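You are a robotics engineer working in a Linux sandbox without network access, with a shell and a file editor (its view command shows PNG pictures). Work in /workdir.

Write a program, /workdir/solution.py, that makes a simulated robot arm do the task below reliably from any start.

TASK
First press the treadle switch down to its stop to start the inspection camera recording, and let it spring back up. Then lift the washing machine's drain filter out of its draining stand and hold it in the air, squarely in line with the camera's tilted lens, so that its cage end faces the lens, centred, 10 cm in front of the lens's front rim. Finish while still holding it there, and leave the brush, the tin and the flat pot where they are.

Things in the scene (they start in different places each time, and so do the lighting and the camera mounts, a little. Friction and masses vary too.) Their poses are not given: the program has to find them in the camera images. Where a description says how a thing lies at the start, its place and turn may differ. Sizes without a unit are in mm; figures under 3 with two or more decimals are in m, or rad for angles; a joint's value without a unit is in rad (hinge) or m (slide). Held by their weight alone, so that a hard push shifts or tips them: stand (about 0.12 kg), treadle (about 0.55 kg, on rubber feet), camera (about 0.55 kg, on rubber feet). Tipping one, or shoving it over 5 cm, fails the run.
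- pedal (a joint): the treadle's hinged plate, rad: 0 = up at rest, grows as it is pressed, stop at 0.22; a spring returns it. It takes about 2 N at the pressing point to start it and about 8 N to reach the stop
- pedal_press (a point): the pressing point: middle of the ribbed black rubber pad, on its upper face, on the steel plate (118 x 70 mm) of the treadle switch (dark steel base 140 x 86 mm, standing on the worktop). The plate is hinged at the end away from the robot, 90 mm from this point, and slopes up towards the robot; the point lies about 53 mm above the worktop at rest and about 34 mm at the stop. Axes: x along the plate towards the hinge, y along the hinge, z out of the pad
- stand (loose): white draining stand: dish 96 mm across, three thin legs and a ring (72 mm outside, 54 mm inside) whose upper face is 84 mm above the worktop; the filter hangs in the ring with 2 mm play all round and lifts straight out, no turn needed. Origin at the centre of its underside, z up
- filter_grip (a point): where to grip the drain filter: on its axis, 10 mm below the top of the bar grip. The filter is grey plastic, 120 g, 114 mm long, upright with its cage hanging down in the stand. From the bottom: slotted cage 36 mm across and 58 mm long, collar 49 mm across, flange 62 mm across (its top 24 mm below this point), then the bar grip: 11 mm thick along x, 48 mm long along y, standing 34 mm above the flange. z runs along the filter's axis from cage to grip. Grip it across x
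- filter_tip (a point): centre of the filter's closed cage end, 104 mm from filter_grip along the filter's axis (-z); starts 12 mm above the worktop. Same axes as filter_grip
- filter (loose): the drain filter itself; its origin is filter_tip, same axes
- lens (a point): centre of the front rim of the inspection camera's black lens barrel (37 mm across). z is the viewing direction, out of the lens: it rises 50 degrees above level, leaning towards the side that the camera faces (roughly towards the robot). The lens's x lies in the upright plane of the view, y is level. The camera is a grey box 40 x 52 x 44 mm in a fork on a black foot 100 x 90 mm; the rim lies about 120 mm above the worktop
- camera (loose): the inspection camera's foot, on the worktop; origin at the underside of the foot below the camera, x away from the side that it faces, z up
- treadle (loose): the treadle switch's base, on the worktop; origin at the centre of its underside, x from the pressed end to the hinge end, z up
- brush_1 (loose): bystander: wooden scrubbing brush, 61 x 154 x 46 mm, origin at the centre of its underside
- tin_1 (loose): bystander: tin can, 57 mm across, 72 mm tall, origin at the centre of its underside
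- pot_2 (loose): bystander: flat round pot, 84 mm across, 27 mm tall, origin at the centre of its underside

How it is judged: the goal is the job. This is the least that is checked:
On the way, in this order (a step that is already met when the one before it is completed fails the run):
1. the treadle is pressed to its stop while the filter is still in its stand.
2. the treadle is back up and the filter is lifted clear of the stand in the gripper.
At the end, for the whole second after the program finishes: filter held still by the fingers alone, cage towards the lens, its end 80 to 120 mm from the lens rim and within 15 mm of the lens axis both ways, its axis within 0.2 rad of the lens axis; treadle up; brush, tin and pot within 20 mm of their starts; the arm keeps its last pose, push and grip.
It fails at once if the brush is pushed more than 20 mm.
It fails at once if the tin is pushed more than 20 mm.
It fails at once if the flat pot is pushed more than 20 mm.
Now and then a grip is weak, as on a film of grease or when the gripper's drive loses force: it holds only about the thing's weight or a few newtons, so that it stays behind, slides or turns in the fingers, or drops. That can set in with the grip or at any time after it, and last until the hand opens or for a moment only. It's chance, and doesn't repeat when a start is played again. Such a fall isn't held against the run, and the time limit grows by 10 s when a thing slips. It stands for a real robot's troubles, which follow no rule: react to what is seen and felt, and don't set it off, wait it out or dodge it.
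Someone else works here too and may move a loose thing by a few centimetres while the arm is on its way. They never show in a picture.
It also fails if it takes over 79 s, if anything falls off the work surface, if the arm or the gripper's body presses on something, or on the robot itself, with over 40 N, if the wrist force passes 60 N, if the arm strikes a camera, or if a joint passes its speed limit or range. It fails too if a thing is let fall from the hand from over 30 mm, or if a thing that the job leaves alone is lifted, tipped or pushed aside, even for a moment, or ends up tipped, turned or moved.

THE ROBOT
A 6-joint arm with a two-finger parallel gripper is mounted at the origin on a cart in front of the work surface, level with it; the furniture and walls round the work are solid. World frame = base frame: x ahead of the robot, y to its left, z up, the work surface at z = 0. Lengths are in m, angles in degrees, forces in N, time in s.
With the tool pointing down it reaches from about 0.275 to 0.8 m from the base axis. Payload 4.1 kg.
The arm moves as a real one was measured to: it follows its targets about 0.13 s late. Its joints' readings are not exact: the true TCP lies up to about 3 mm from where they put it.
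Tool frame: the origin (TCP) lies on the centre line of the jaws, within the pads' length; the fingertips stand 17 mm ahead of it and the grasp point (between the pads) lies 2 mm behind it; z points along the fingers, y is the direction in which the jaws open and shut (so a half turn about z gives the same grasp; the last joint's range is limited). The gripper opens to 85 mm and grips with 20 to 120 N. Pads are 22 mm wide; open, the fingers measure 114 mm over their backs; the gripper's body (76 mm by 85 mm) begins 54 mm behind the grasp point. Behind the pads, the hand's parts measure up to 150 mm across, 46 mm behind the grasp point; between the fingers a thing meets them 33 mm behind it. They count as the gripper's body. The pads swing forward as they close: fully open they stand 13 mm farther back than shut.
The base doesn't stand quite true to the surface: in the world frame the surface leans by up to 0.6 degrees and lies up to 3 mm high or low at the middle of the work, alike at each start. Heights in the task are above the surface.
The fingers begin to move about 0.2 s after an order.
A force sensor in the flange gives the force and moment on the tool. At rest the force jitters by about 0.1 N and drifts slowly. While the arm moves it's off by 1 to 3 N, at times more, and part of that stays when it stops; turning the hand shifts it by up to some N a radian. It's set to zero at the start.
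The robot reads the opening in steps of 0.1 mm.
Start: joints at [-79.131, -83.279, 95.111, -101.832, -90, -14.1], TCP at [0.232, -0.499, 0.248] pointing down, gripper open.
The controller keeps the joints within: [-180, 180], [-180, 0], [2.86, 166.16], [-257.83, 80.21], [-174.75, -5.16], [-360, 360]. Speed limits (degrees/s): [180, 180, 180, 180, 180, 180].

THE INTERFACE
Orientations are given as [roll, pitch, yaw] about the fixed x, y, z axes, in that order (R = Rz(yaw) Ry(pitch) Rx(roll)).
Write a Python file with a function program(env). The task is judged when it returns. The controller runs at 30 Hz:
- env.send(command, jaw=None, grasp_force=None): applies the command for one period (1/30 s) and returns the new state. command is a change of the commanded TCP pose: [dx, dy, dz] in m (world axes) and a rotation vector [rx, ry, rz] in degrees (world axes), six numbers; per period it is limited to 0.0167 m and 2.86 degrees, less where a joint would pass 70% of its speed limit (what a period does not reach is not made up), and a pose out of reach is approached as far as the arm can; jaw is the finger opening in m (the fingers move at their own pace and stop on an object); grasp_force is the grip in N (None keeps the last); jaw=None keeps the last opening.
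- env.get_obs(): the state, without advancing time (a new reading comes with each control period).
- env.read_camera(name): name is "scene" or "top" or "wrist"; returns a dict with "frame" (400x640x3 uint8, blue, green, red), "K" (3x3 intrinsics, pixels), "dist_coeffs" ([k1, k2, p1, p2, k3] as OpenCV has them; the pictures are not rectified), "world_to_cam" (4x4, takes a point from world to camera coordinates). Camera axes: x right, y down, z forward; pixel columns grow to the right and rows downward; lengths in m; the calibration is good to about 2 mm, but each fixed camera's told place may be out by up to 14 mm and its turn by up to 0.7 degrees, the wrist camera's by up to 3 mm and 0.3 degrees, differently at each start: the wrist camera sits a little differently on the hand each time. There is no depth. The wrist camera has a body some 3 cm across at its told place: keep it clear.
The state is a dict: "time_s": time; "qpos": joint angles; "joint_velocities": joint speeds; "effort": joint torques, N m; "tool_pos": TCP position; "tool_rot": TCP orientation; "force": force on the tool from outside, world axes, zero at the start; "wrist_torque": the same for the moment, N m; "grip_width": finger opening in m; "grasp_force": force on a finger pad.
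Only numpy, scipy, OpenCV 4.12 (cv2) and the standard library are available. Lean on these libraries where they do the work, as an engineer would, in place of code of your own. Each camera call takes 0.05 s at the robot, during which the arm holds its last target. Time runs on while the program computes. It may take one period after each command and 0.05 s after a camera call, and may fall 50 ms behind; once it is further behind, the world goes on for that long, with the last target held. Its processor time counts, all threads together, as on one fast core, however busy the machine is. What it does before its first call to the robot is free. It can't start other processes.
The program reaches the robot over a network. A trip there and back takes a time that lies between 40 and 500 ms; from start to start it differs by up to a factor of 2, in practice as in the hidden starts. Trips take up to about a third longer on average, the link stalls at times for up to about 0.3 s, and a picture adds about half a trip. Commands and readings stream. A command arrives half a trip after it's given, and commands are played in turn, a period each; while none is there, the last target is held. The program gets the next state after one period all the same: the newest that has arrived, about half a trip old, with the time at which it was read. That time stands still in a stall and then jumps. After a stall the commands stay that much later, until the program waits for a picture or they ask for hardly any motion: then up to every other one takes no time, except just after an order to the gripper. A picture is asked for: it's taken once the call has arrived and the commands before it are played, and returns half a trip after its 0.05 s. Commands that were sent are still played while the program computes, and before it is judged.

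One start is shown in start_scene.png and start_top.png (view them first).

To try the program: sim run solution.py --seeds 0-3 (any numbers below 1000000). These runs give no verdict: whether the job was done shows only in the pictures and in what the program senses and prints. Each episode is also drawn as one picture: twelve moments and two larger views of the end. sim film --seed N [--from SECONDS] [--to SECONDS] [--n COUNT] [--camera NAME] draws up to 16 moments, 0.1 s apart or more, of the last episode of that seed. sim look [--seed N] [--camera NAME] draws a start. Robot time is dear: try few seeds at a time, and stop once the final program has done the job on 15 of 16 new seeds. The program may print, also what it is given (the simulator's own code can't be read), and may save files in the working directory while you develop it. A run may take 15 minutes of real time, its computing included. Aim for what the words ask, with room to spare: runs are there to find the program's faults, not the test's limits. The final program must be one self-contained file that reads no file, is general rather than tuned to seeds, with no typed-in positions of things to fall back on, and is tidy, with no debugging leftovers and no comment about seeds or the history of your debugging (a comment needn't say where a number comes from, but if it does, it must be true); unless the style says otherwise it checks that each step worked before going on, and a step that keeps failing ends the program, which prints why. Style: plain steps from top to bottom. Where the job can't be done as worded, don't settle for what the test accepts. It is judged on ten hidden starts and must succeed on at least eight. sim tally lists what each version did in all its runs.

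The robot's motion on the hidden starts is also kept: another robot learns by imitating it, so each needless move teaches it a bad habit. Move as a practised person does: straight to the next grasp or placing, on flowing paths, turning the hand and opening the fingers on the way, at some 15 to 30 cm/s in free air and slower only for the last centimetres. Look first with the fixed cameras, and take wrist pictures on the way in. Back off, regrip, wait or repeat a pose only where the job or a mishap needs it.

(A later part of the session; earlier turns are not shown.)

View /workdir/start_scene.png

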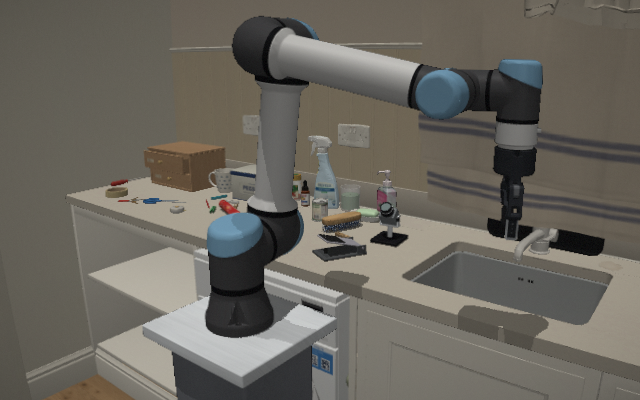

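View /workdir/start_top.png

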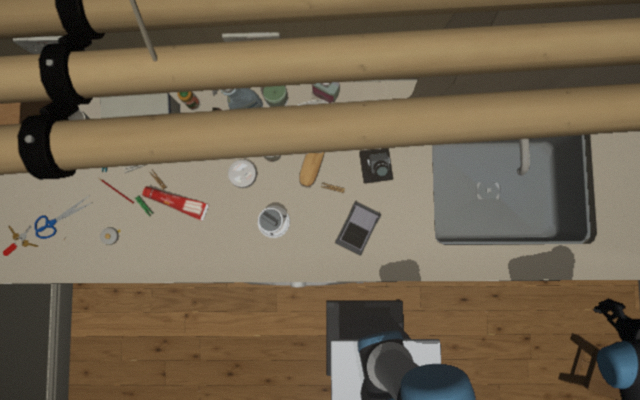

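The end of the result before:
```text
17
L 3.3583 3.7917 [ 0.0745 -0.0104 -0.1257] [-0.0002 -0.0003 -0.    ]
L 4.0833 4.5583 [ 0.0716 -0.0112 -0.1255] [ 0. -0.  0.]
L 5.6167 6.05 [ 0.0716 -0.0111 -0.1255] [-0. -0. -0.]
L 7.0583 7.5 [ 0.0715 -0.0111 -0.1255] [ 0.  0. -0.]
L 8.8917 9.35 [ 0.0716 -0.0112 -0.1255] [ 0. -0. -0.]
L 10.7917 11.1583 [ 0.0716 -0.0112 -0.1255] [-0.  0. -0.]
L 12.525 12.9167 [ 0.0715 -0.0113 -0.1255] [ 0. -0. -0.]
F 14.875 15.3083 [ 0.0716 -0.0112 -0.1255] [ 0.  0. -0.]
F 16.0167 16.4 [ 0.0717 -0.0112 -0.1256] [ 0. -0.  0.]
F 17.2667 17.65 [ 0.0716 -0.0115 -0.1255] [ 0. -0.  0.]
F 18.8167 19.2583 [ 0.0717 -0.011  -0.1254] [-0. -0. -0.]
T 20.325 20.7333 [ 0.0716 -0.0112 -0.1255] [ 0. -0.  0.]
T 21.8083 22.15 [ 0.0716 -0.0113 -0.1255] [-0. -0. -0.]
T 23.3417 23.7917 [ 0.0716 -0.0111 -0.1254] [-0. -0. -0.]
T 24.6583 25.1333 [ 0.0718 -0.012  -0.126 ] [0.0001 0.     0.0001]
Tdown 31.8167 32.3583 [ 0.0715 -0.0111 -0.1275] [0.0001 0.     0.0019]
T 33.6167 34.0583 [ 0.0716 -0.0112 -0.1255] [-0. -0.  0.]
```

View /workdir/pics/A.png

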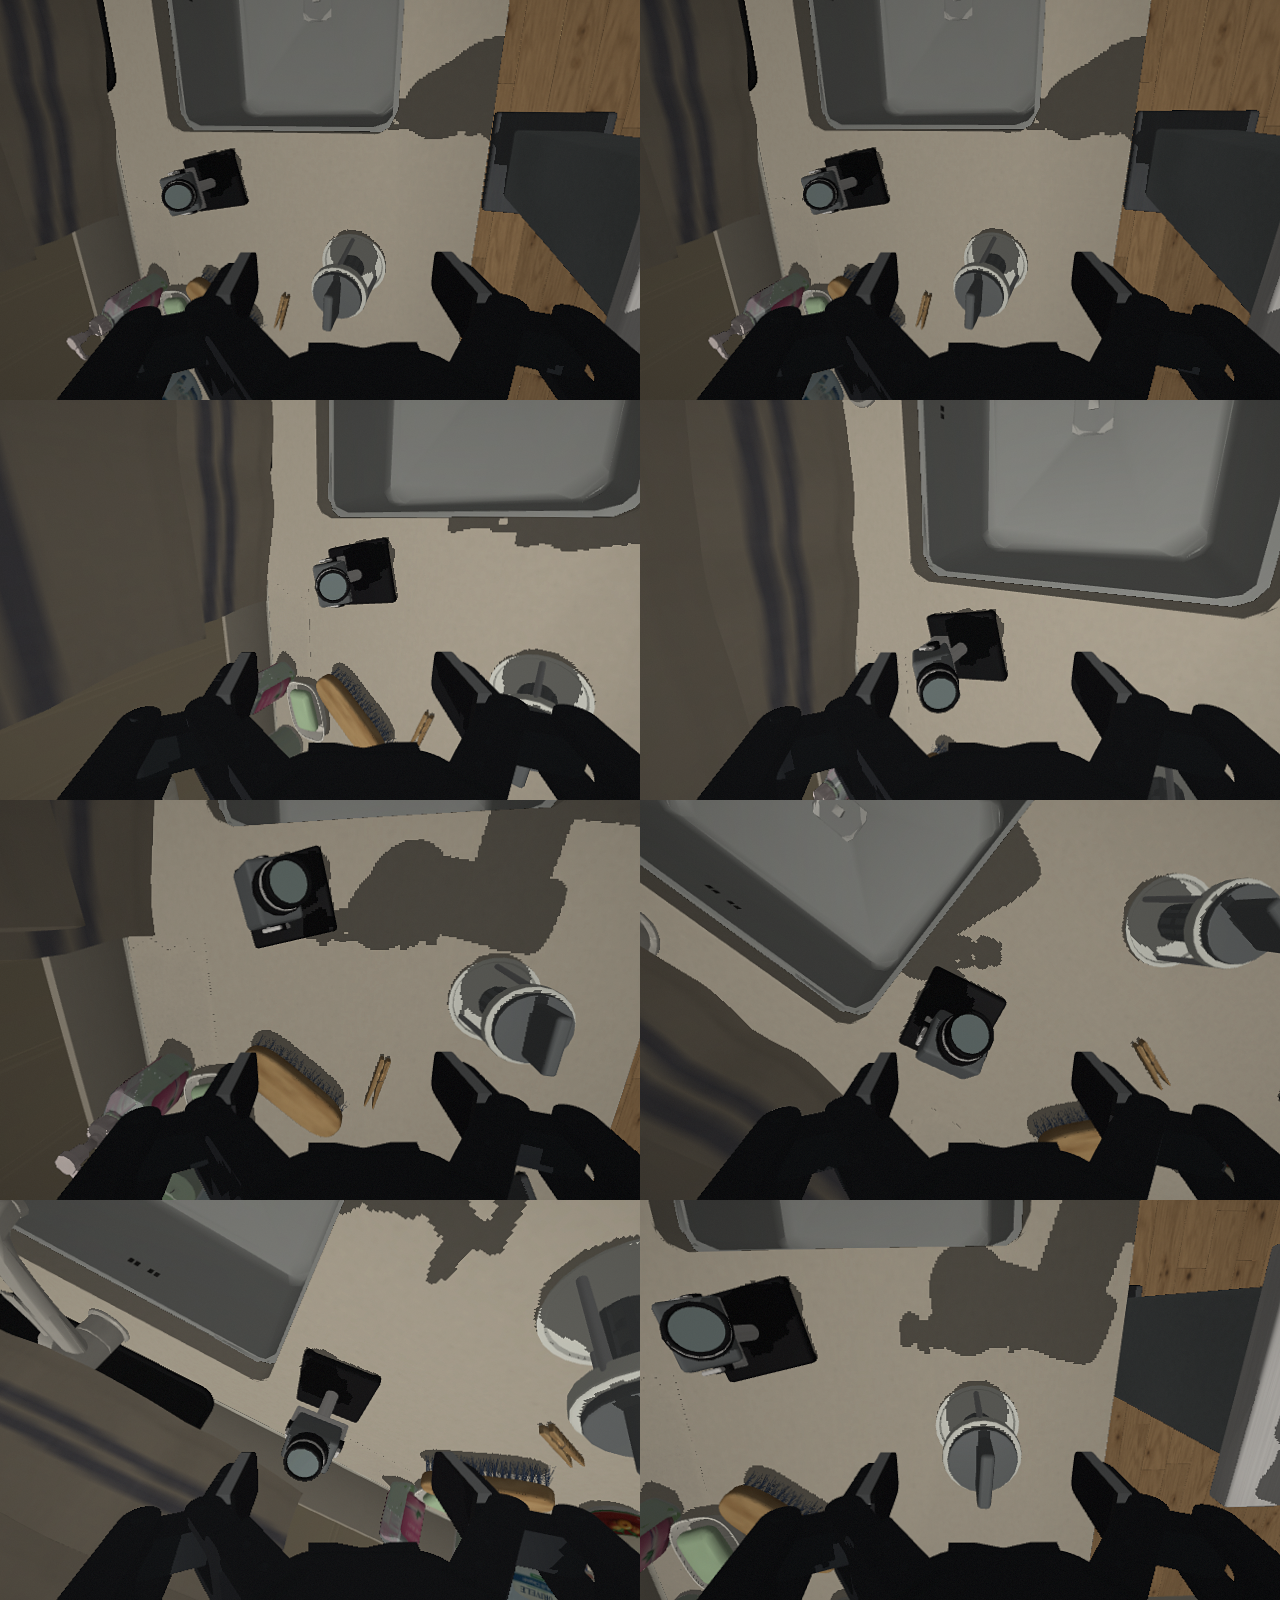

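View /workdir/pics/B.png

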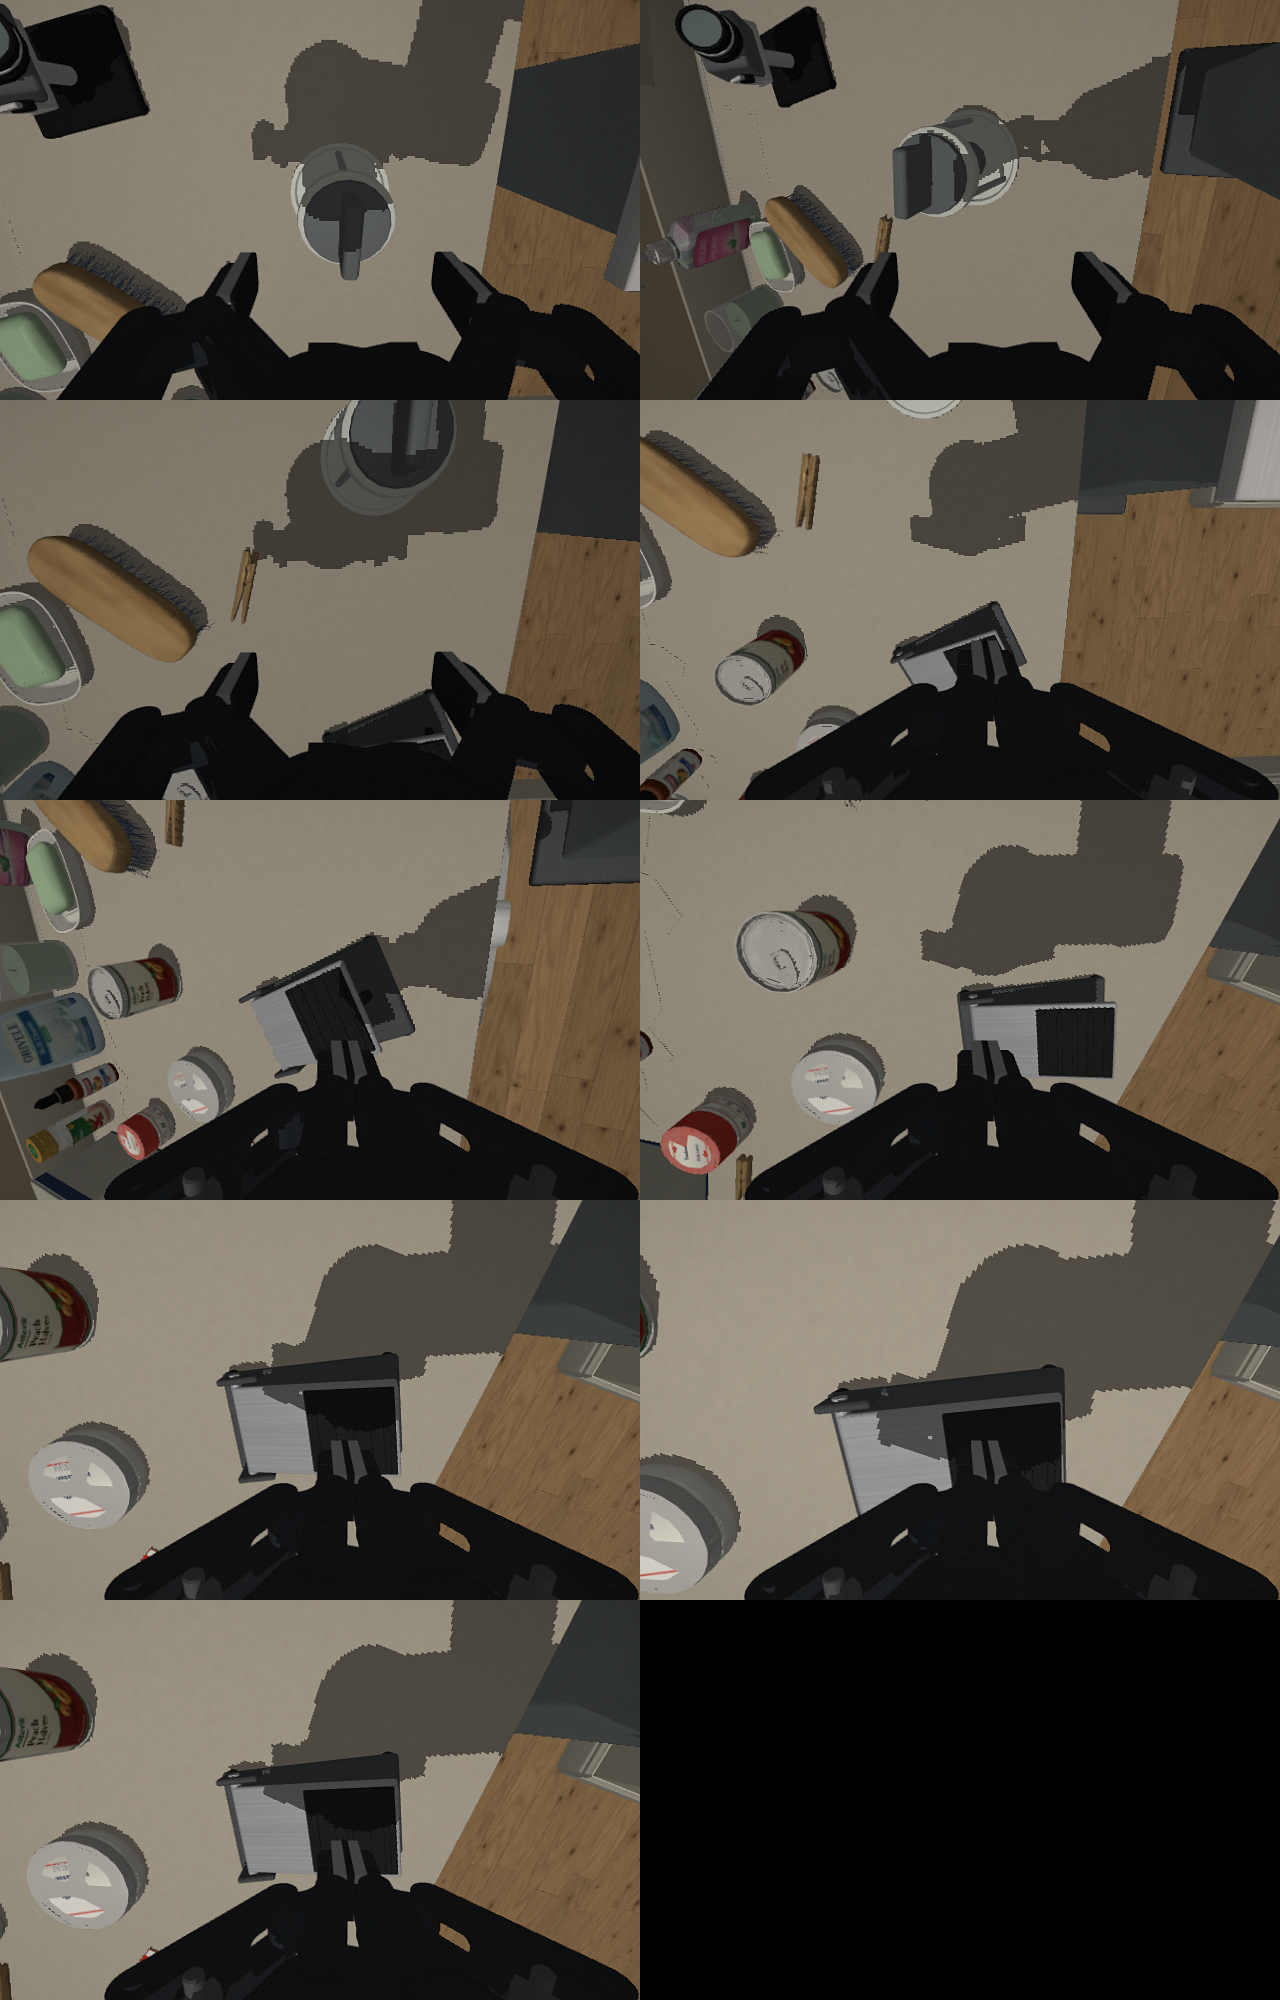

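```bash
cd /workdir; cat > dev/m4.py <<'E'
import pickle,cv2,numpy as np
pics,log=pickle.load(open('data/explore.pkl','rb'))
W=[p[1] for p in pics[2:]]
def crop(i,cx,cy,h=65,s=6):
    f=cv2.copyMakeBorder(W[i]['frame'],100,100,100,100,0)[cy+100-h:cy+100+h,cx+100-h:cx+100+h]
    f=(255*(f/255.)**.55).astype(np.uint8)
    return cv2.resize(f,(640,640),interpolation=cv2.INTER_CUBIC)
L=[crop(3,320,260),crop(4,285,95),crop(5,315,222),crop(6,330,215,75),crop(7,95,130,90),crop(9,115,60,85)]
cv2.imwrite('pics/A.png',np.vstack([np.hstack(L[:3]),np.hstack(L[3:])]))
L=[crop(7,340,245,70),crop(8,345,212,75),crop(9,315,165,75),crop(12,328,205,95),crop(13,398,225,90),crop(14,310,220,100)]
cv2.imwrite('pics/B.png',np.vstack([np.hstack(L[:3]),np.hstack(L[3:])]))
E
python3 dev/m4.py
```

View /workdir/pics/A.png

View /workdir/pics/B.png

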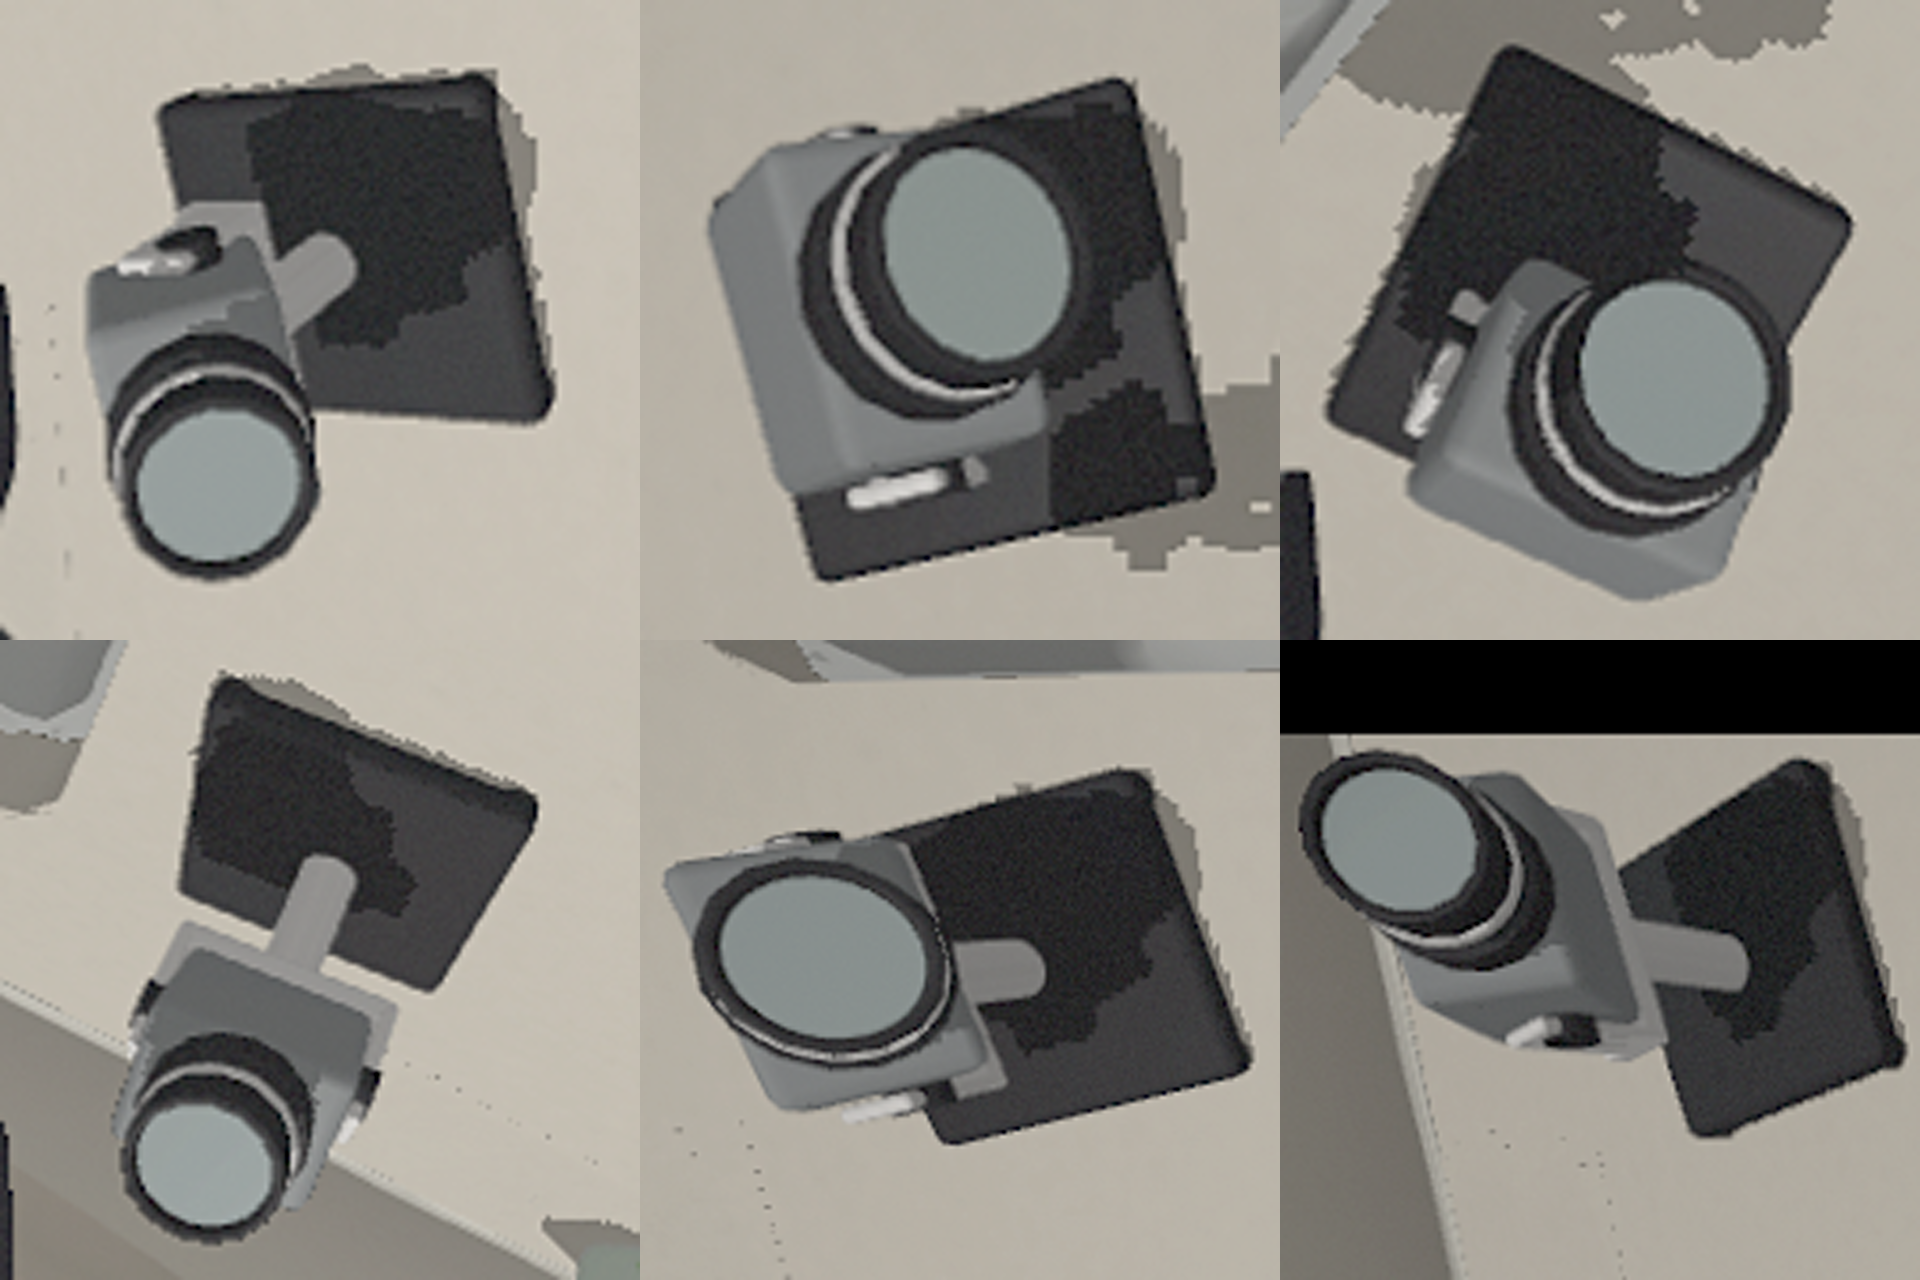

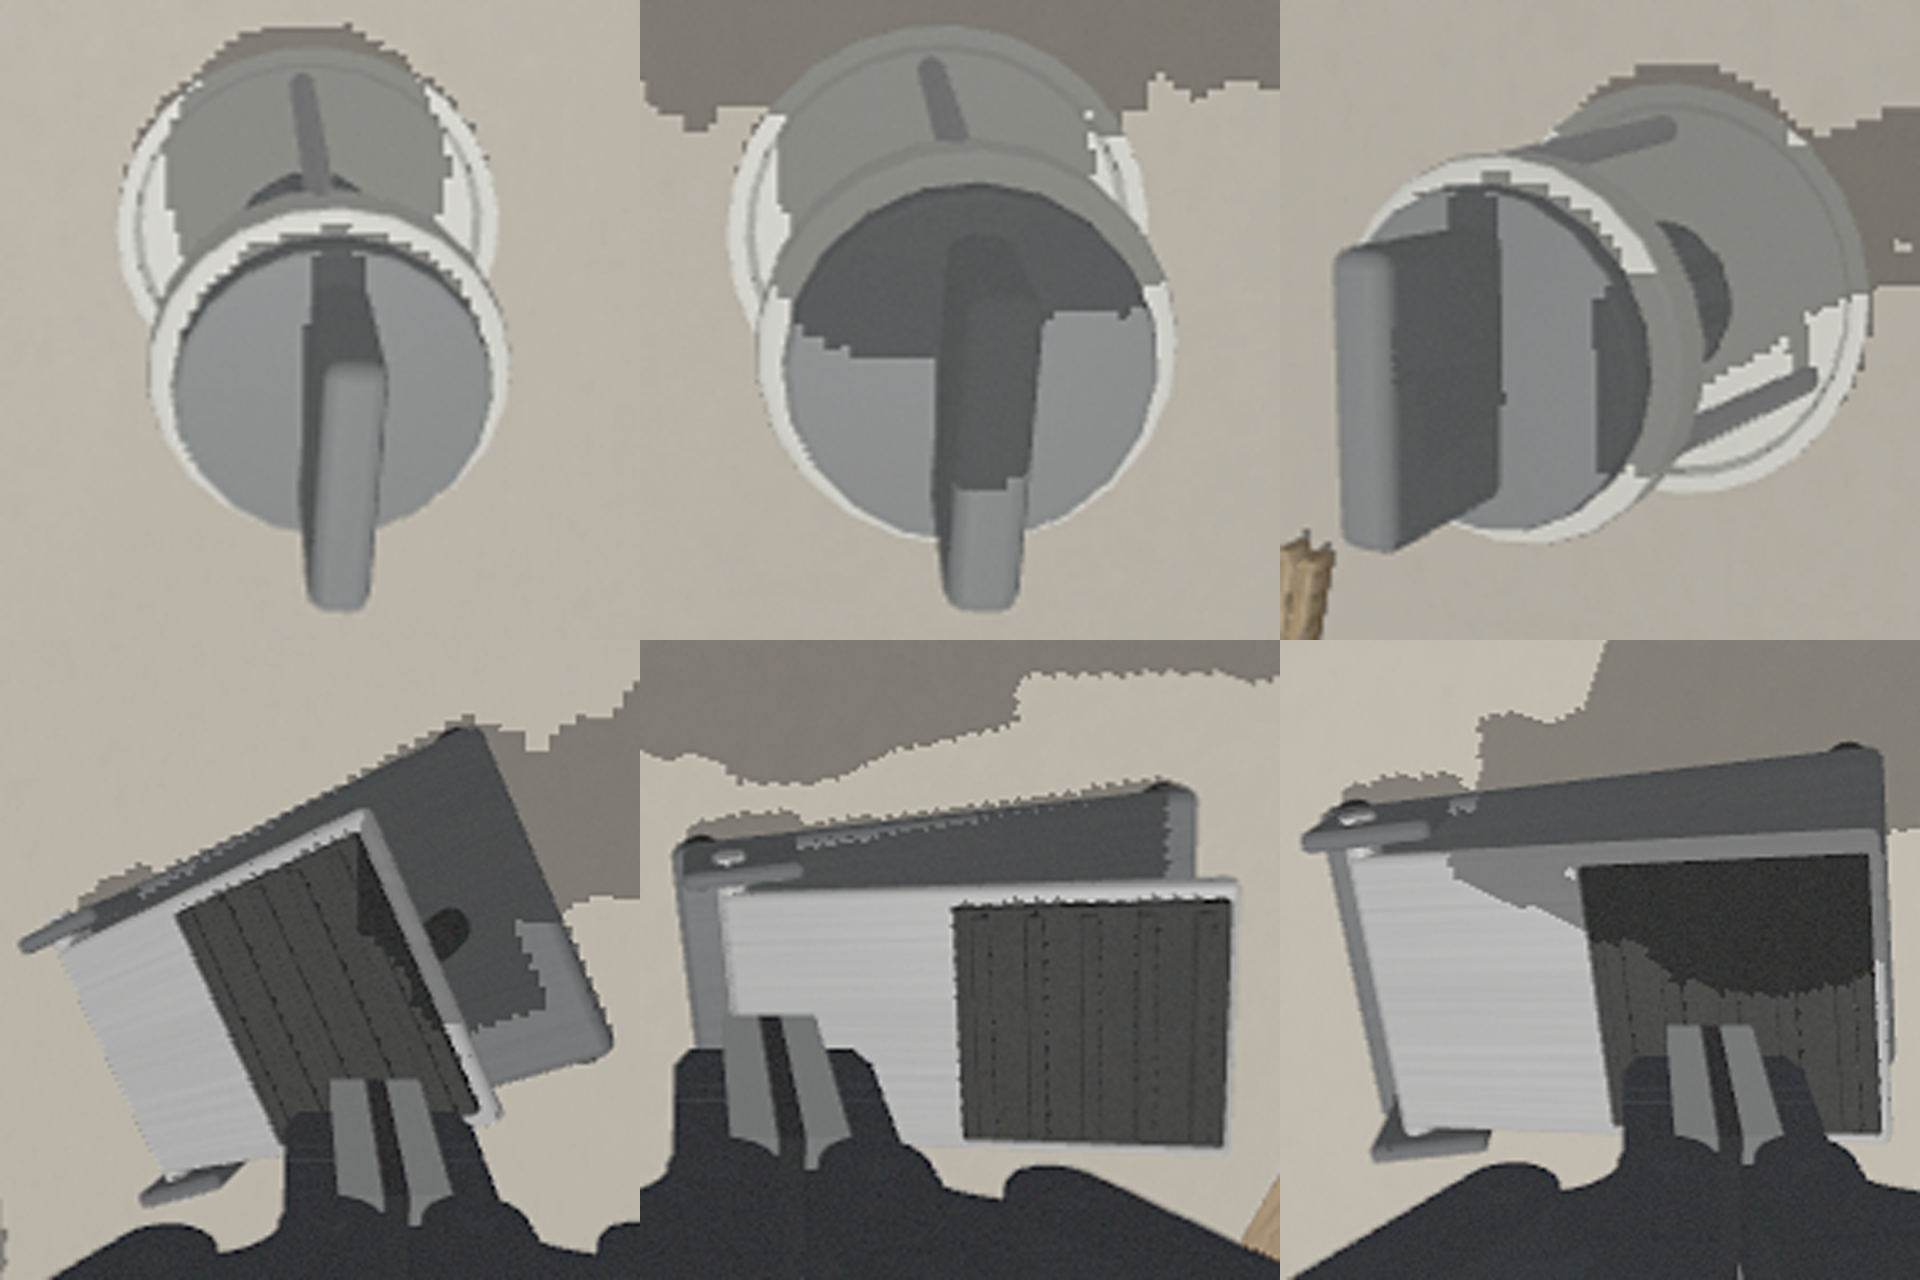

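```bash
cd /workdir; cat > dev/m5.py <<'E'
import pickle,cv2,numpy as np
L=[]
for s in range(8):
    f=pickle.load(open(f'data/start_{s}.pkl','rb'))['wrist']['frame']
    f=(255*(f/255.)**.55).astype(np.uint8)
    L.append(cv2.resize(np.hstack([f[235:325,190:280],f[235:325,410:500]]),None,fx=5,fy=5,interpolation=cv2.INTER_CUBIC))
cv2.imwrite('pics/A.png',np.vstack([np.hstack(L[i:i+2]) for i in range(0,8,2)]))
E
python3 dev/m5.py
```

View /workdir/pics/A.png

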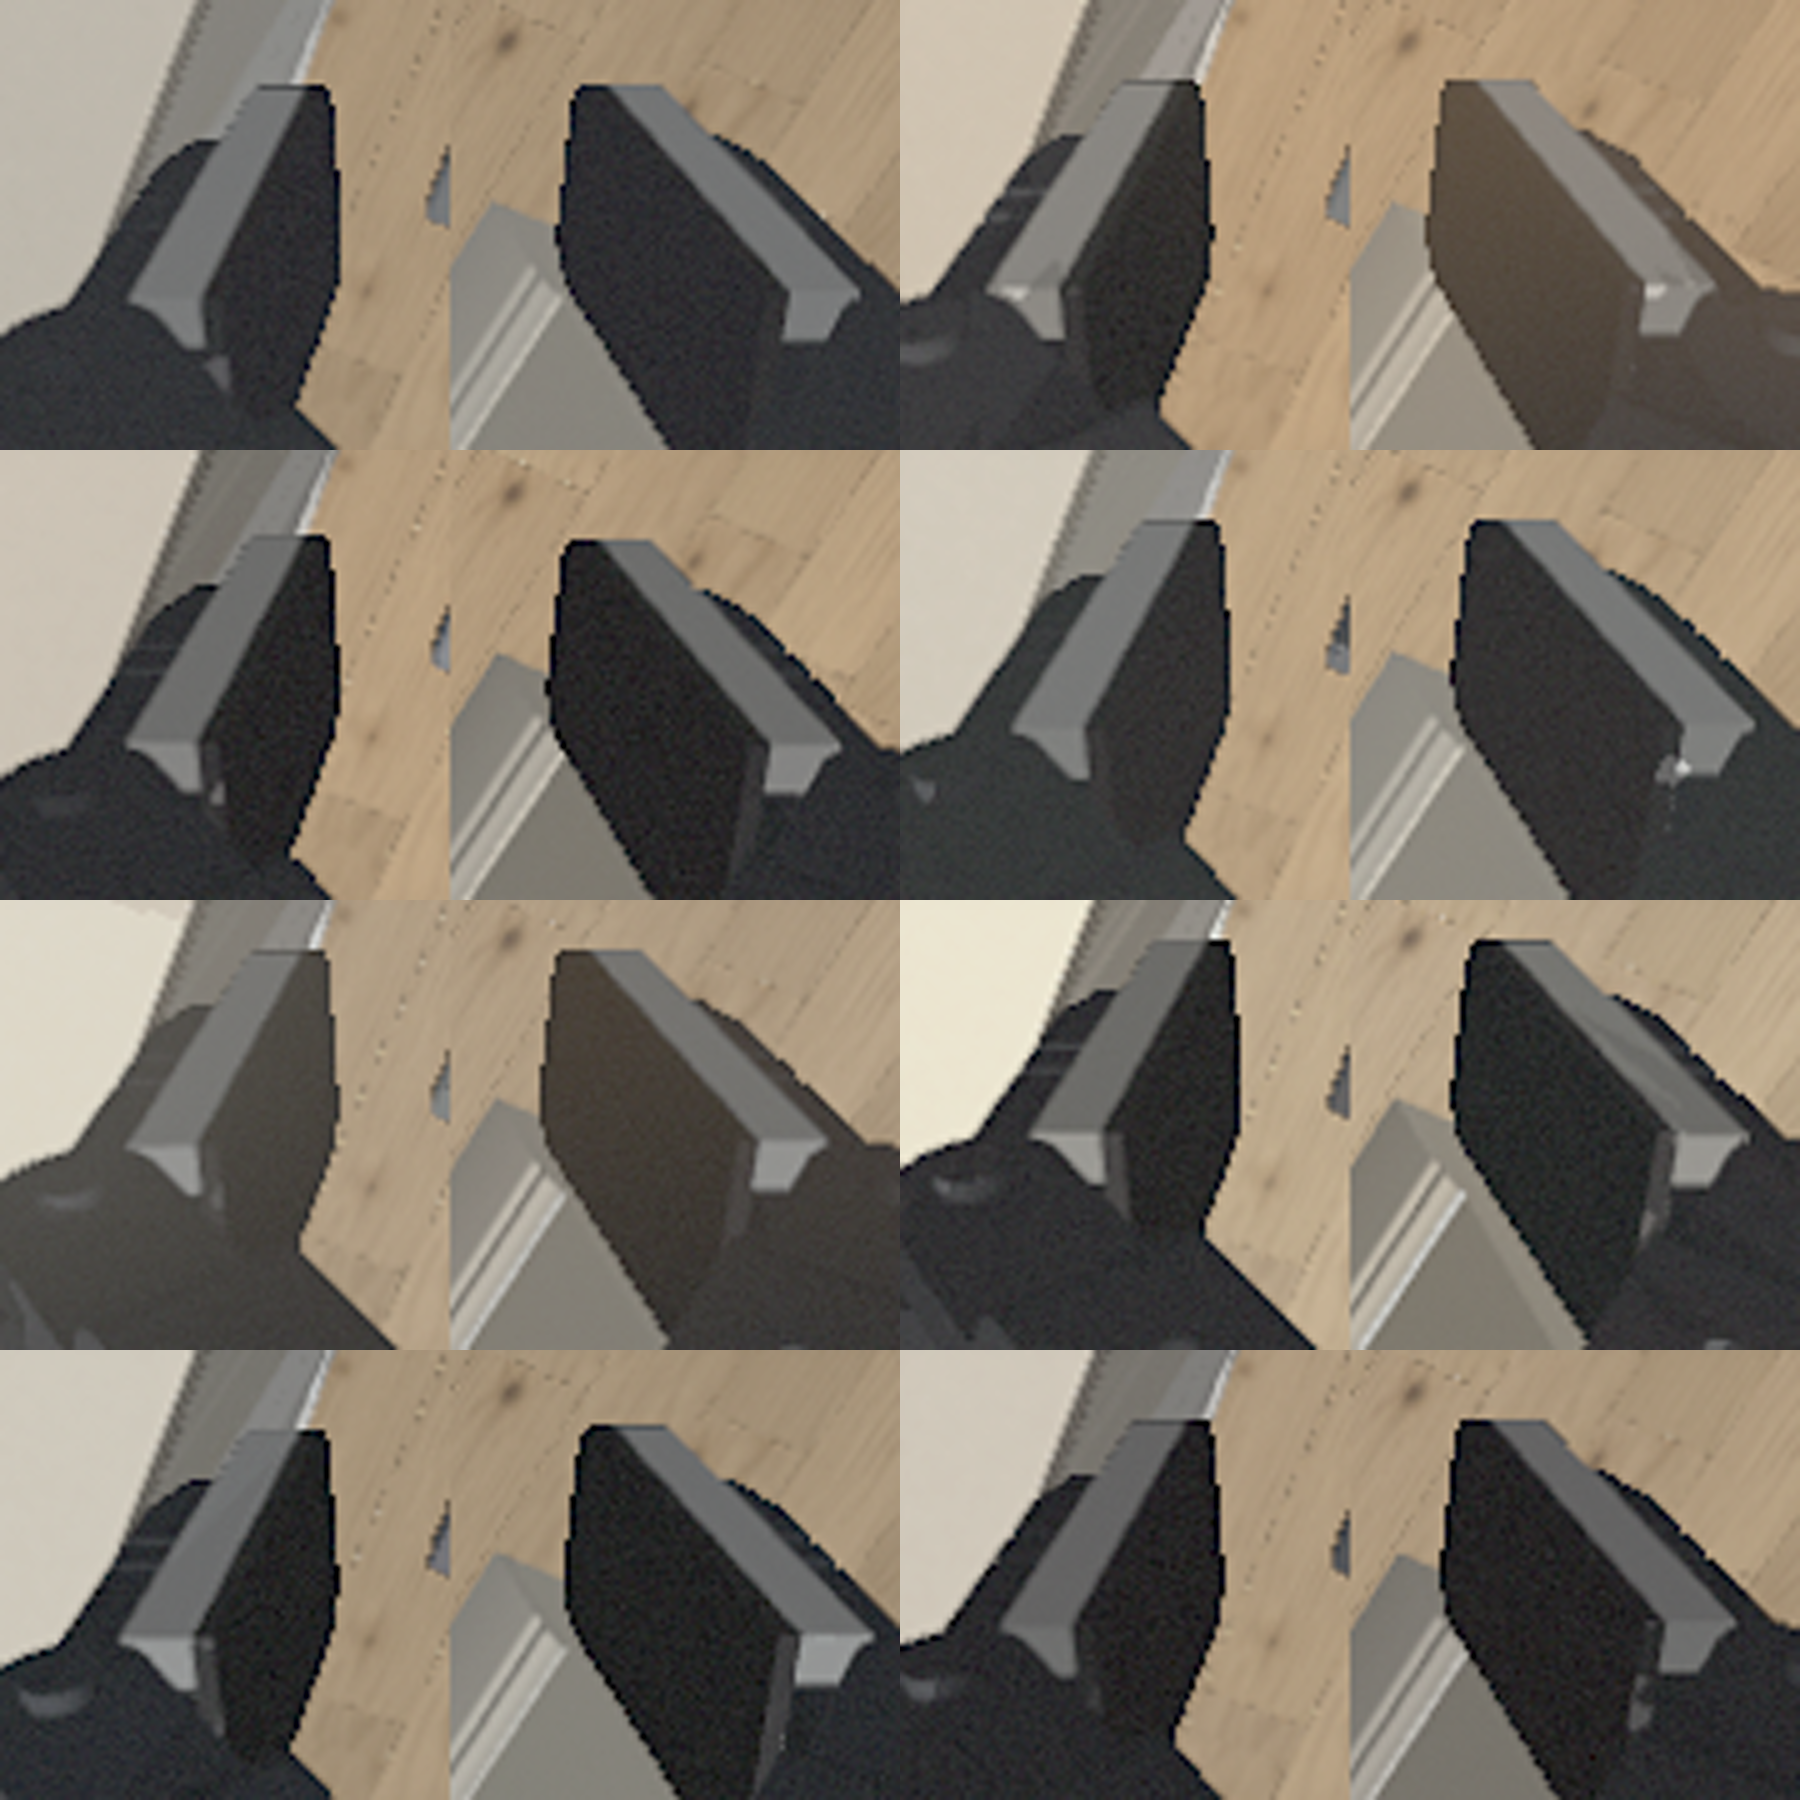

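```bash
cd /workdir; cat > dev/vis.py <<'E'
import itertools
import cv2
import numpy as np
from scipy.optimize import least_squares
from scipy.spatial.transform import Rotation
cv2.setNumThreads(1)
inv = np.linalg.inv

def pose(xyz=(0, 0, 0), rpy=(0, 0, 0)):
    T = np.eye(4)
    T[:3, :3] = Rotation.from_euler("xyz", rpy, degrees=True).as_matrix()
    T[:3, 3] = xyz
    return T

def apply(T, points):
    return points @ T[:3, :3].T + T[:3, 3]

def heading(T):
    return np.degrees(np.arctan2(T[1, 0], T[0, 0]))

def box(xs, ys, zs):
    return np.array(list(itertools.product(xs, ys, zs))) / 1000

def cylinder(diameter, zs):
    a = np.linspace(0, 2 * np.pi, 32, endpoint=False)
    return np.vstack([np.c_[diameter / 2 * np.cos(a), diameter / 2 * np.sin(a), np.full(32, z)] for z in zs]) / 1000

DARK, LIGHT, EITHER, COVER = 1, -1, 0, None

class View:
    def __init__(self, shot, world_to_cam=None, covers=()):
        grey = cv2.undistort(cv2.cvtColor(shot["frame"], cv2.COLOR_BGR2GRAY), shot["K"], shot["dist_coeffs"])
        level = cv2.GaussianBlur(np.log(grey.astype(np.float32) + 15), (0, 0), 0.7)
        self.slope = cv2.merge([cv2.Sobel(level, cv2.CV_32F, 1, 0, scale=1 / 8), cv2.Sobel(level, cv2.CV_32F, 0, 1, scale=1 / 8)])
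        size = cv2.magnitude(*cv2.split(self.slope))
        self.edges = self.slope / np.hypot(size, 0.06)[..., None]
        self.P = shot["K"] @ (shot["world_to_cam"] if world_to_cam is None else world_to_cam)[:3]
        self.covers = [self.project(c) for c in covers]
        self.grey = grey

    def project(self, points):
        h = apply(self.P, points)
        return (h[..., :2] / h[..., 2:]).astype(np.float32)

    def outline(self, model, T, count=120):
        """Visible outline points of a model at pose T: model points, outward normals, shades."""
        hidden = np.zeros(self.grey.shape, np.uint8)
        def hide(pixels):
            hull = np.int32(np.round(cv2.convexHull(pixels) * 8))
            cv2.fillConvexPoly(hidden, hull, 1, shift=3)
        for pixels in self.covers:
            hide(pixels)
        shapes = [self.project(apply(T, corners)) for corners, _ in model]
        length = sum(cv2.arcLength(cv2.convexHull(p), True) for p, (_, shade) in zip(shapes, model) if shade is not COVER)
        found = []
        for pixels, (corners, shade) in zip(shapes, model):
            if shade is not COVER:
                ring = cv2.convexHull(pixels, returnPoints=False).ravel()
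                sides = pixels[np.roll(ring, -1)] - pixels[ring]
                sizes = np.linalg.norm(sides, axis=1)
                along = np.arange(length / count / 2, sizes.sum(), length / count)
                i = np.searchsorted(np.cumsum(sizes), along).clip(0, len(ring) - 1)
                share = 1 - (np.cumsum(sizes)[i] - along) / sizes[i]
                points = corners[ring[i]] + share[:, None] * (corners[np.roll(ring, -1)[i]] - corners[ring[i]])
                normals = sides[i][:, ::-1] * [1, -1] / sizes[i, None]
                seen = sample(1 - hidden, self.project(apply(T, points))[None])[0] > 0
                found.append(np.c_[points, normals, np.full(len(i), shade)][seen])
            hide(pixels)
        found = np.vstack(found)
        return found[:, :3], found[:, 3:5], found[:, 5]

def sample(image, pixels):
    return cv2.remap(image, np.float32(pixels), None, cv2.INTER_LINEAR)

def response(field, pixels, normals, shades):
    g = sample(field, pixels)
    across = g[..., 0] * np.float32(normals[:, 0]) + g[..., 1] * np.float32(normals[:, 1])
    return np.where(shades == EITHER, np.abs(across), across * np.float32(shades))

def grid(xs, ys, step):
    return np.array(np.meshgrid(np.arange(xs[0], xs[1] + 1e-9, step), np.arange(ys[0], ys[1] + 1e-9, step), [0])).reshape(3, -1).T

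def search(view, model, guesses, shifts, blur=1.0, count=60):
    edges = cv2.GaussianBlur(view.edges, (0, 0), blur)
    moved = np.float32(view.P[:, :3] @ shifts.T)[:, :, None]
    best, best_score = guesses[0], -1
    for T in guesses:
        points, normals, shades = view.outline(model, T, count)
        if len(points) < 8: continue
        u, v, w = np.float32(apply(view.P, apply(T, points)).T)[:, None] + moved
        scores = response(edges, cv2.merge([u / w, v / w]), normals, shades).mean(axis=1)
        if scores.max() > best_score:
            best, best_score = pose(shifts[scores.argmax()]) @ T, scores.max()
    return best, best_score

def nudge(T, d):
    D = np.eye(4)
    D[:3, :3], D[:3, 3] = cv2.Rodrigues(np.radians(d[3:]))[0], d[:3] / 1000
    return T @ D

def match(view, model, T, reach, count=200):
    points, normals, shades = view.outline(model, T, count)
    pixels = view.project(apply(T, points))
    steps = np.arange(-reach, reach + 0.1, 0.25)
    strength = response(view.slope, pixels + steps[:, None, None] * normals, normals, shades)
    peak = (strength * np.exp(-0.5 * (steps[:, None] / reach) ** 2)).argmax(axis=0)
    ...
    return points, normals, pixels + steps[peak, None] * normals, strength[peak, np.arange(len(peak))] > 0.03

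def refine(view, model, start, spread, reaches=(5, 3, 2, 2)):
    spread = np.array(spread, float)
    x = np.zeros(6)
    for reach in reaches:
        points, normals, targets, clear = match(view, model, nudge(start, x * spread), reach)
        def misses(x):
            pixels = apply(view.P, apply(nudge(start, x * spread), points))
            return np.sum((pixels[:, :2] / pixels[:, 2:] - targets) * normals, axis=1)
        x = least_squares(lambda x: np.r_[misses(x)[clear], x], x, loss="soft_l1", f_scale=0.3, max_nfev=8).x
    return nudge(start, x * spread), np.mean(clear & (np.abs(misses(x)) < 1))

def draw(view, model, T, s=4, size=560, bg=None):
    pts, nr, sh = view.outline(model, T, 300)
    px = view.project(apply(T, pts))
    if len(px)==0: return np.zeros((size,size,3),np.uint8)
    c=(px.max(0)+px.min(0))/2; h=(px.max(0)-px.min(0)).max()/2*1.25+5; s=size/2/h
    M=np.float32([[s,0,size/2-s*c[0]],[0,s,size/2-s*c[1]]])
    im=cv2.cvtColor(cv2.warpAffine((255*(view.grey/255.)**.55).astype(np.uint8),M,(size,size),flags=cv2.INTER_CUBIC),cv2.COLOR_GRAY2BGR)
    for cv in view.covers: cv2.polylines(im,[np.int32(cv2.convexHull(np.float32((cv-c)*s+size/2)))],True,(200,100,0),1)
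    for p,k in zip(px,sh): cv2.circle(im,tuple(np.int32(((p-c)*s+size/2)*8)),10,{1:(0,0,255),-1:(0,255,0),0:(0,255,255)}[int(k)],-1,cv2.LINE_AA,3)
    return im
def sheet(ims,name,n=3):
    ims=list(ims)
    while len(ims)%n: ims.append(ims[0]*0)
    cv2.imwrite('/workdir/pics/'+name,np.vstack([np.hstack(ims[i:i+n]) for i in range(0,len(ims),n)]))
E
cat > dev/c1.py <<'E'
import sys;sys.path.insert(0,'dev')
from vis import *
import pickle,time
np.set_printoptions(precision=2,suppress=True)
ims=[]
for s in range(8):
    d=pickle.load(open(f'data/start_{s}.pkl','rb'));o=d['obs']
    tool=pose(o['tool_pos'],o['tool_rot']);w=o['grip_width']*500
    PADS=[(box((-11,11),[y],(-33,4)),DARK) for y in(-w,w)]
    t=time.time();v=View(d['wrist']);t1=time.time()
    T,q=refine(v,PADS,tool,(3,3,3,0,0,0),(6,4,2,2))
    print(s,(inv(tool)@T)[:3,3]*1000,q,t1-t,time.time()-t1)
    ims.append(draw(v,PADS,T,size=900)[280:620])
sheet(ims,'A.png',2)
E
python3 dev/c1.py
```

View /workdir/pics/A.png

```text
0 [ 0.95  0.04 -1.95] 0.67 0.010240554809570312 0.01448678970336914
1 [ 1.38 -2.8  -1.21] 0.595 0.006384372711181641 0.012862920761108398
2 [ 0.01 -0.38 -0.37] 0.63 0.005799770355224609 0.012411355972290039
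3 [ 2.5  -0.75 -2.24] 0.7 0.004988193511962891 0.013547182083129883
4 [ 3.01 -0.76  1.51] 0.605 0.00495147705078125 0.012130975723266602
5 [ 4.14 -0.04  0.65] 0.675 0.0047566890716552734 0.01392364501953125
6 [ 2.26  0.14 -2.79] 0.72 0.004980802536010742 0.013057708740234375
7 [ 2.37 -1.68 -1.6 ] 0.655 0.004823207855224609 0.01249837875366211
```

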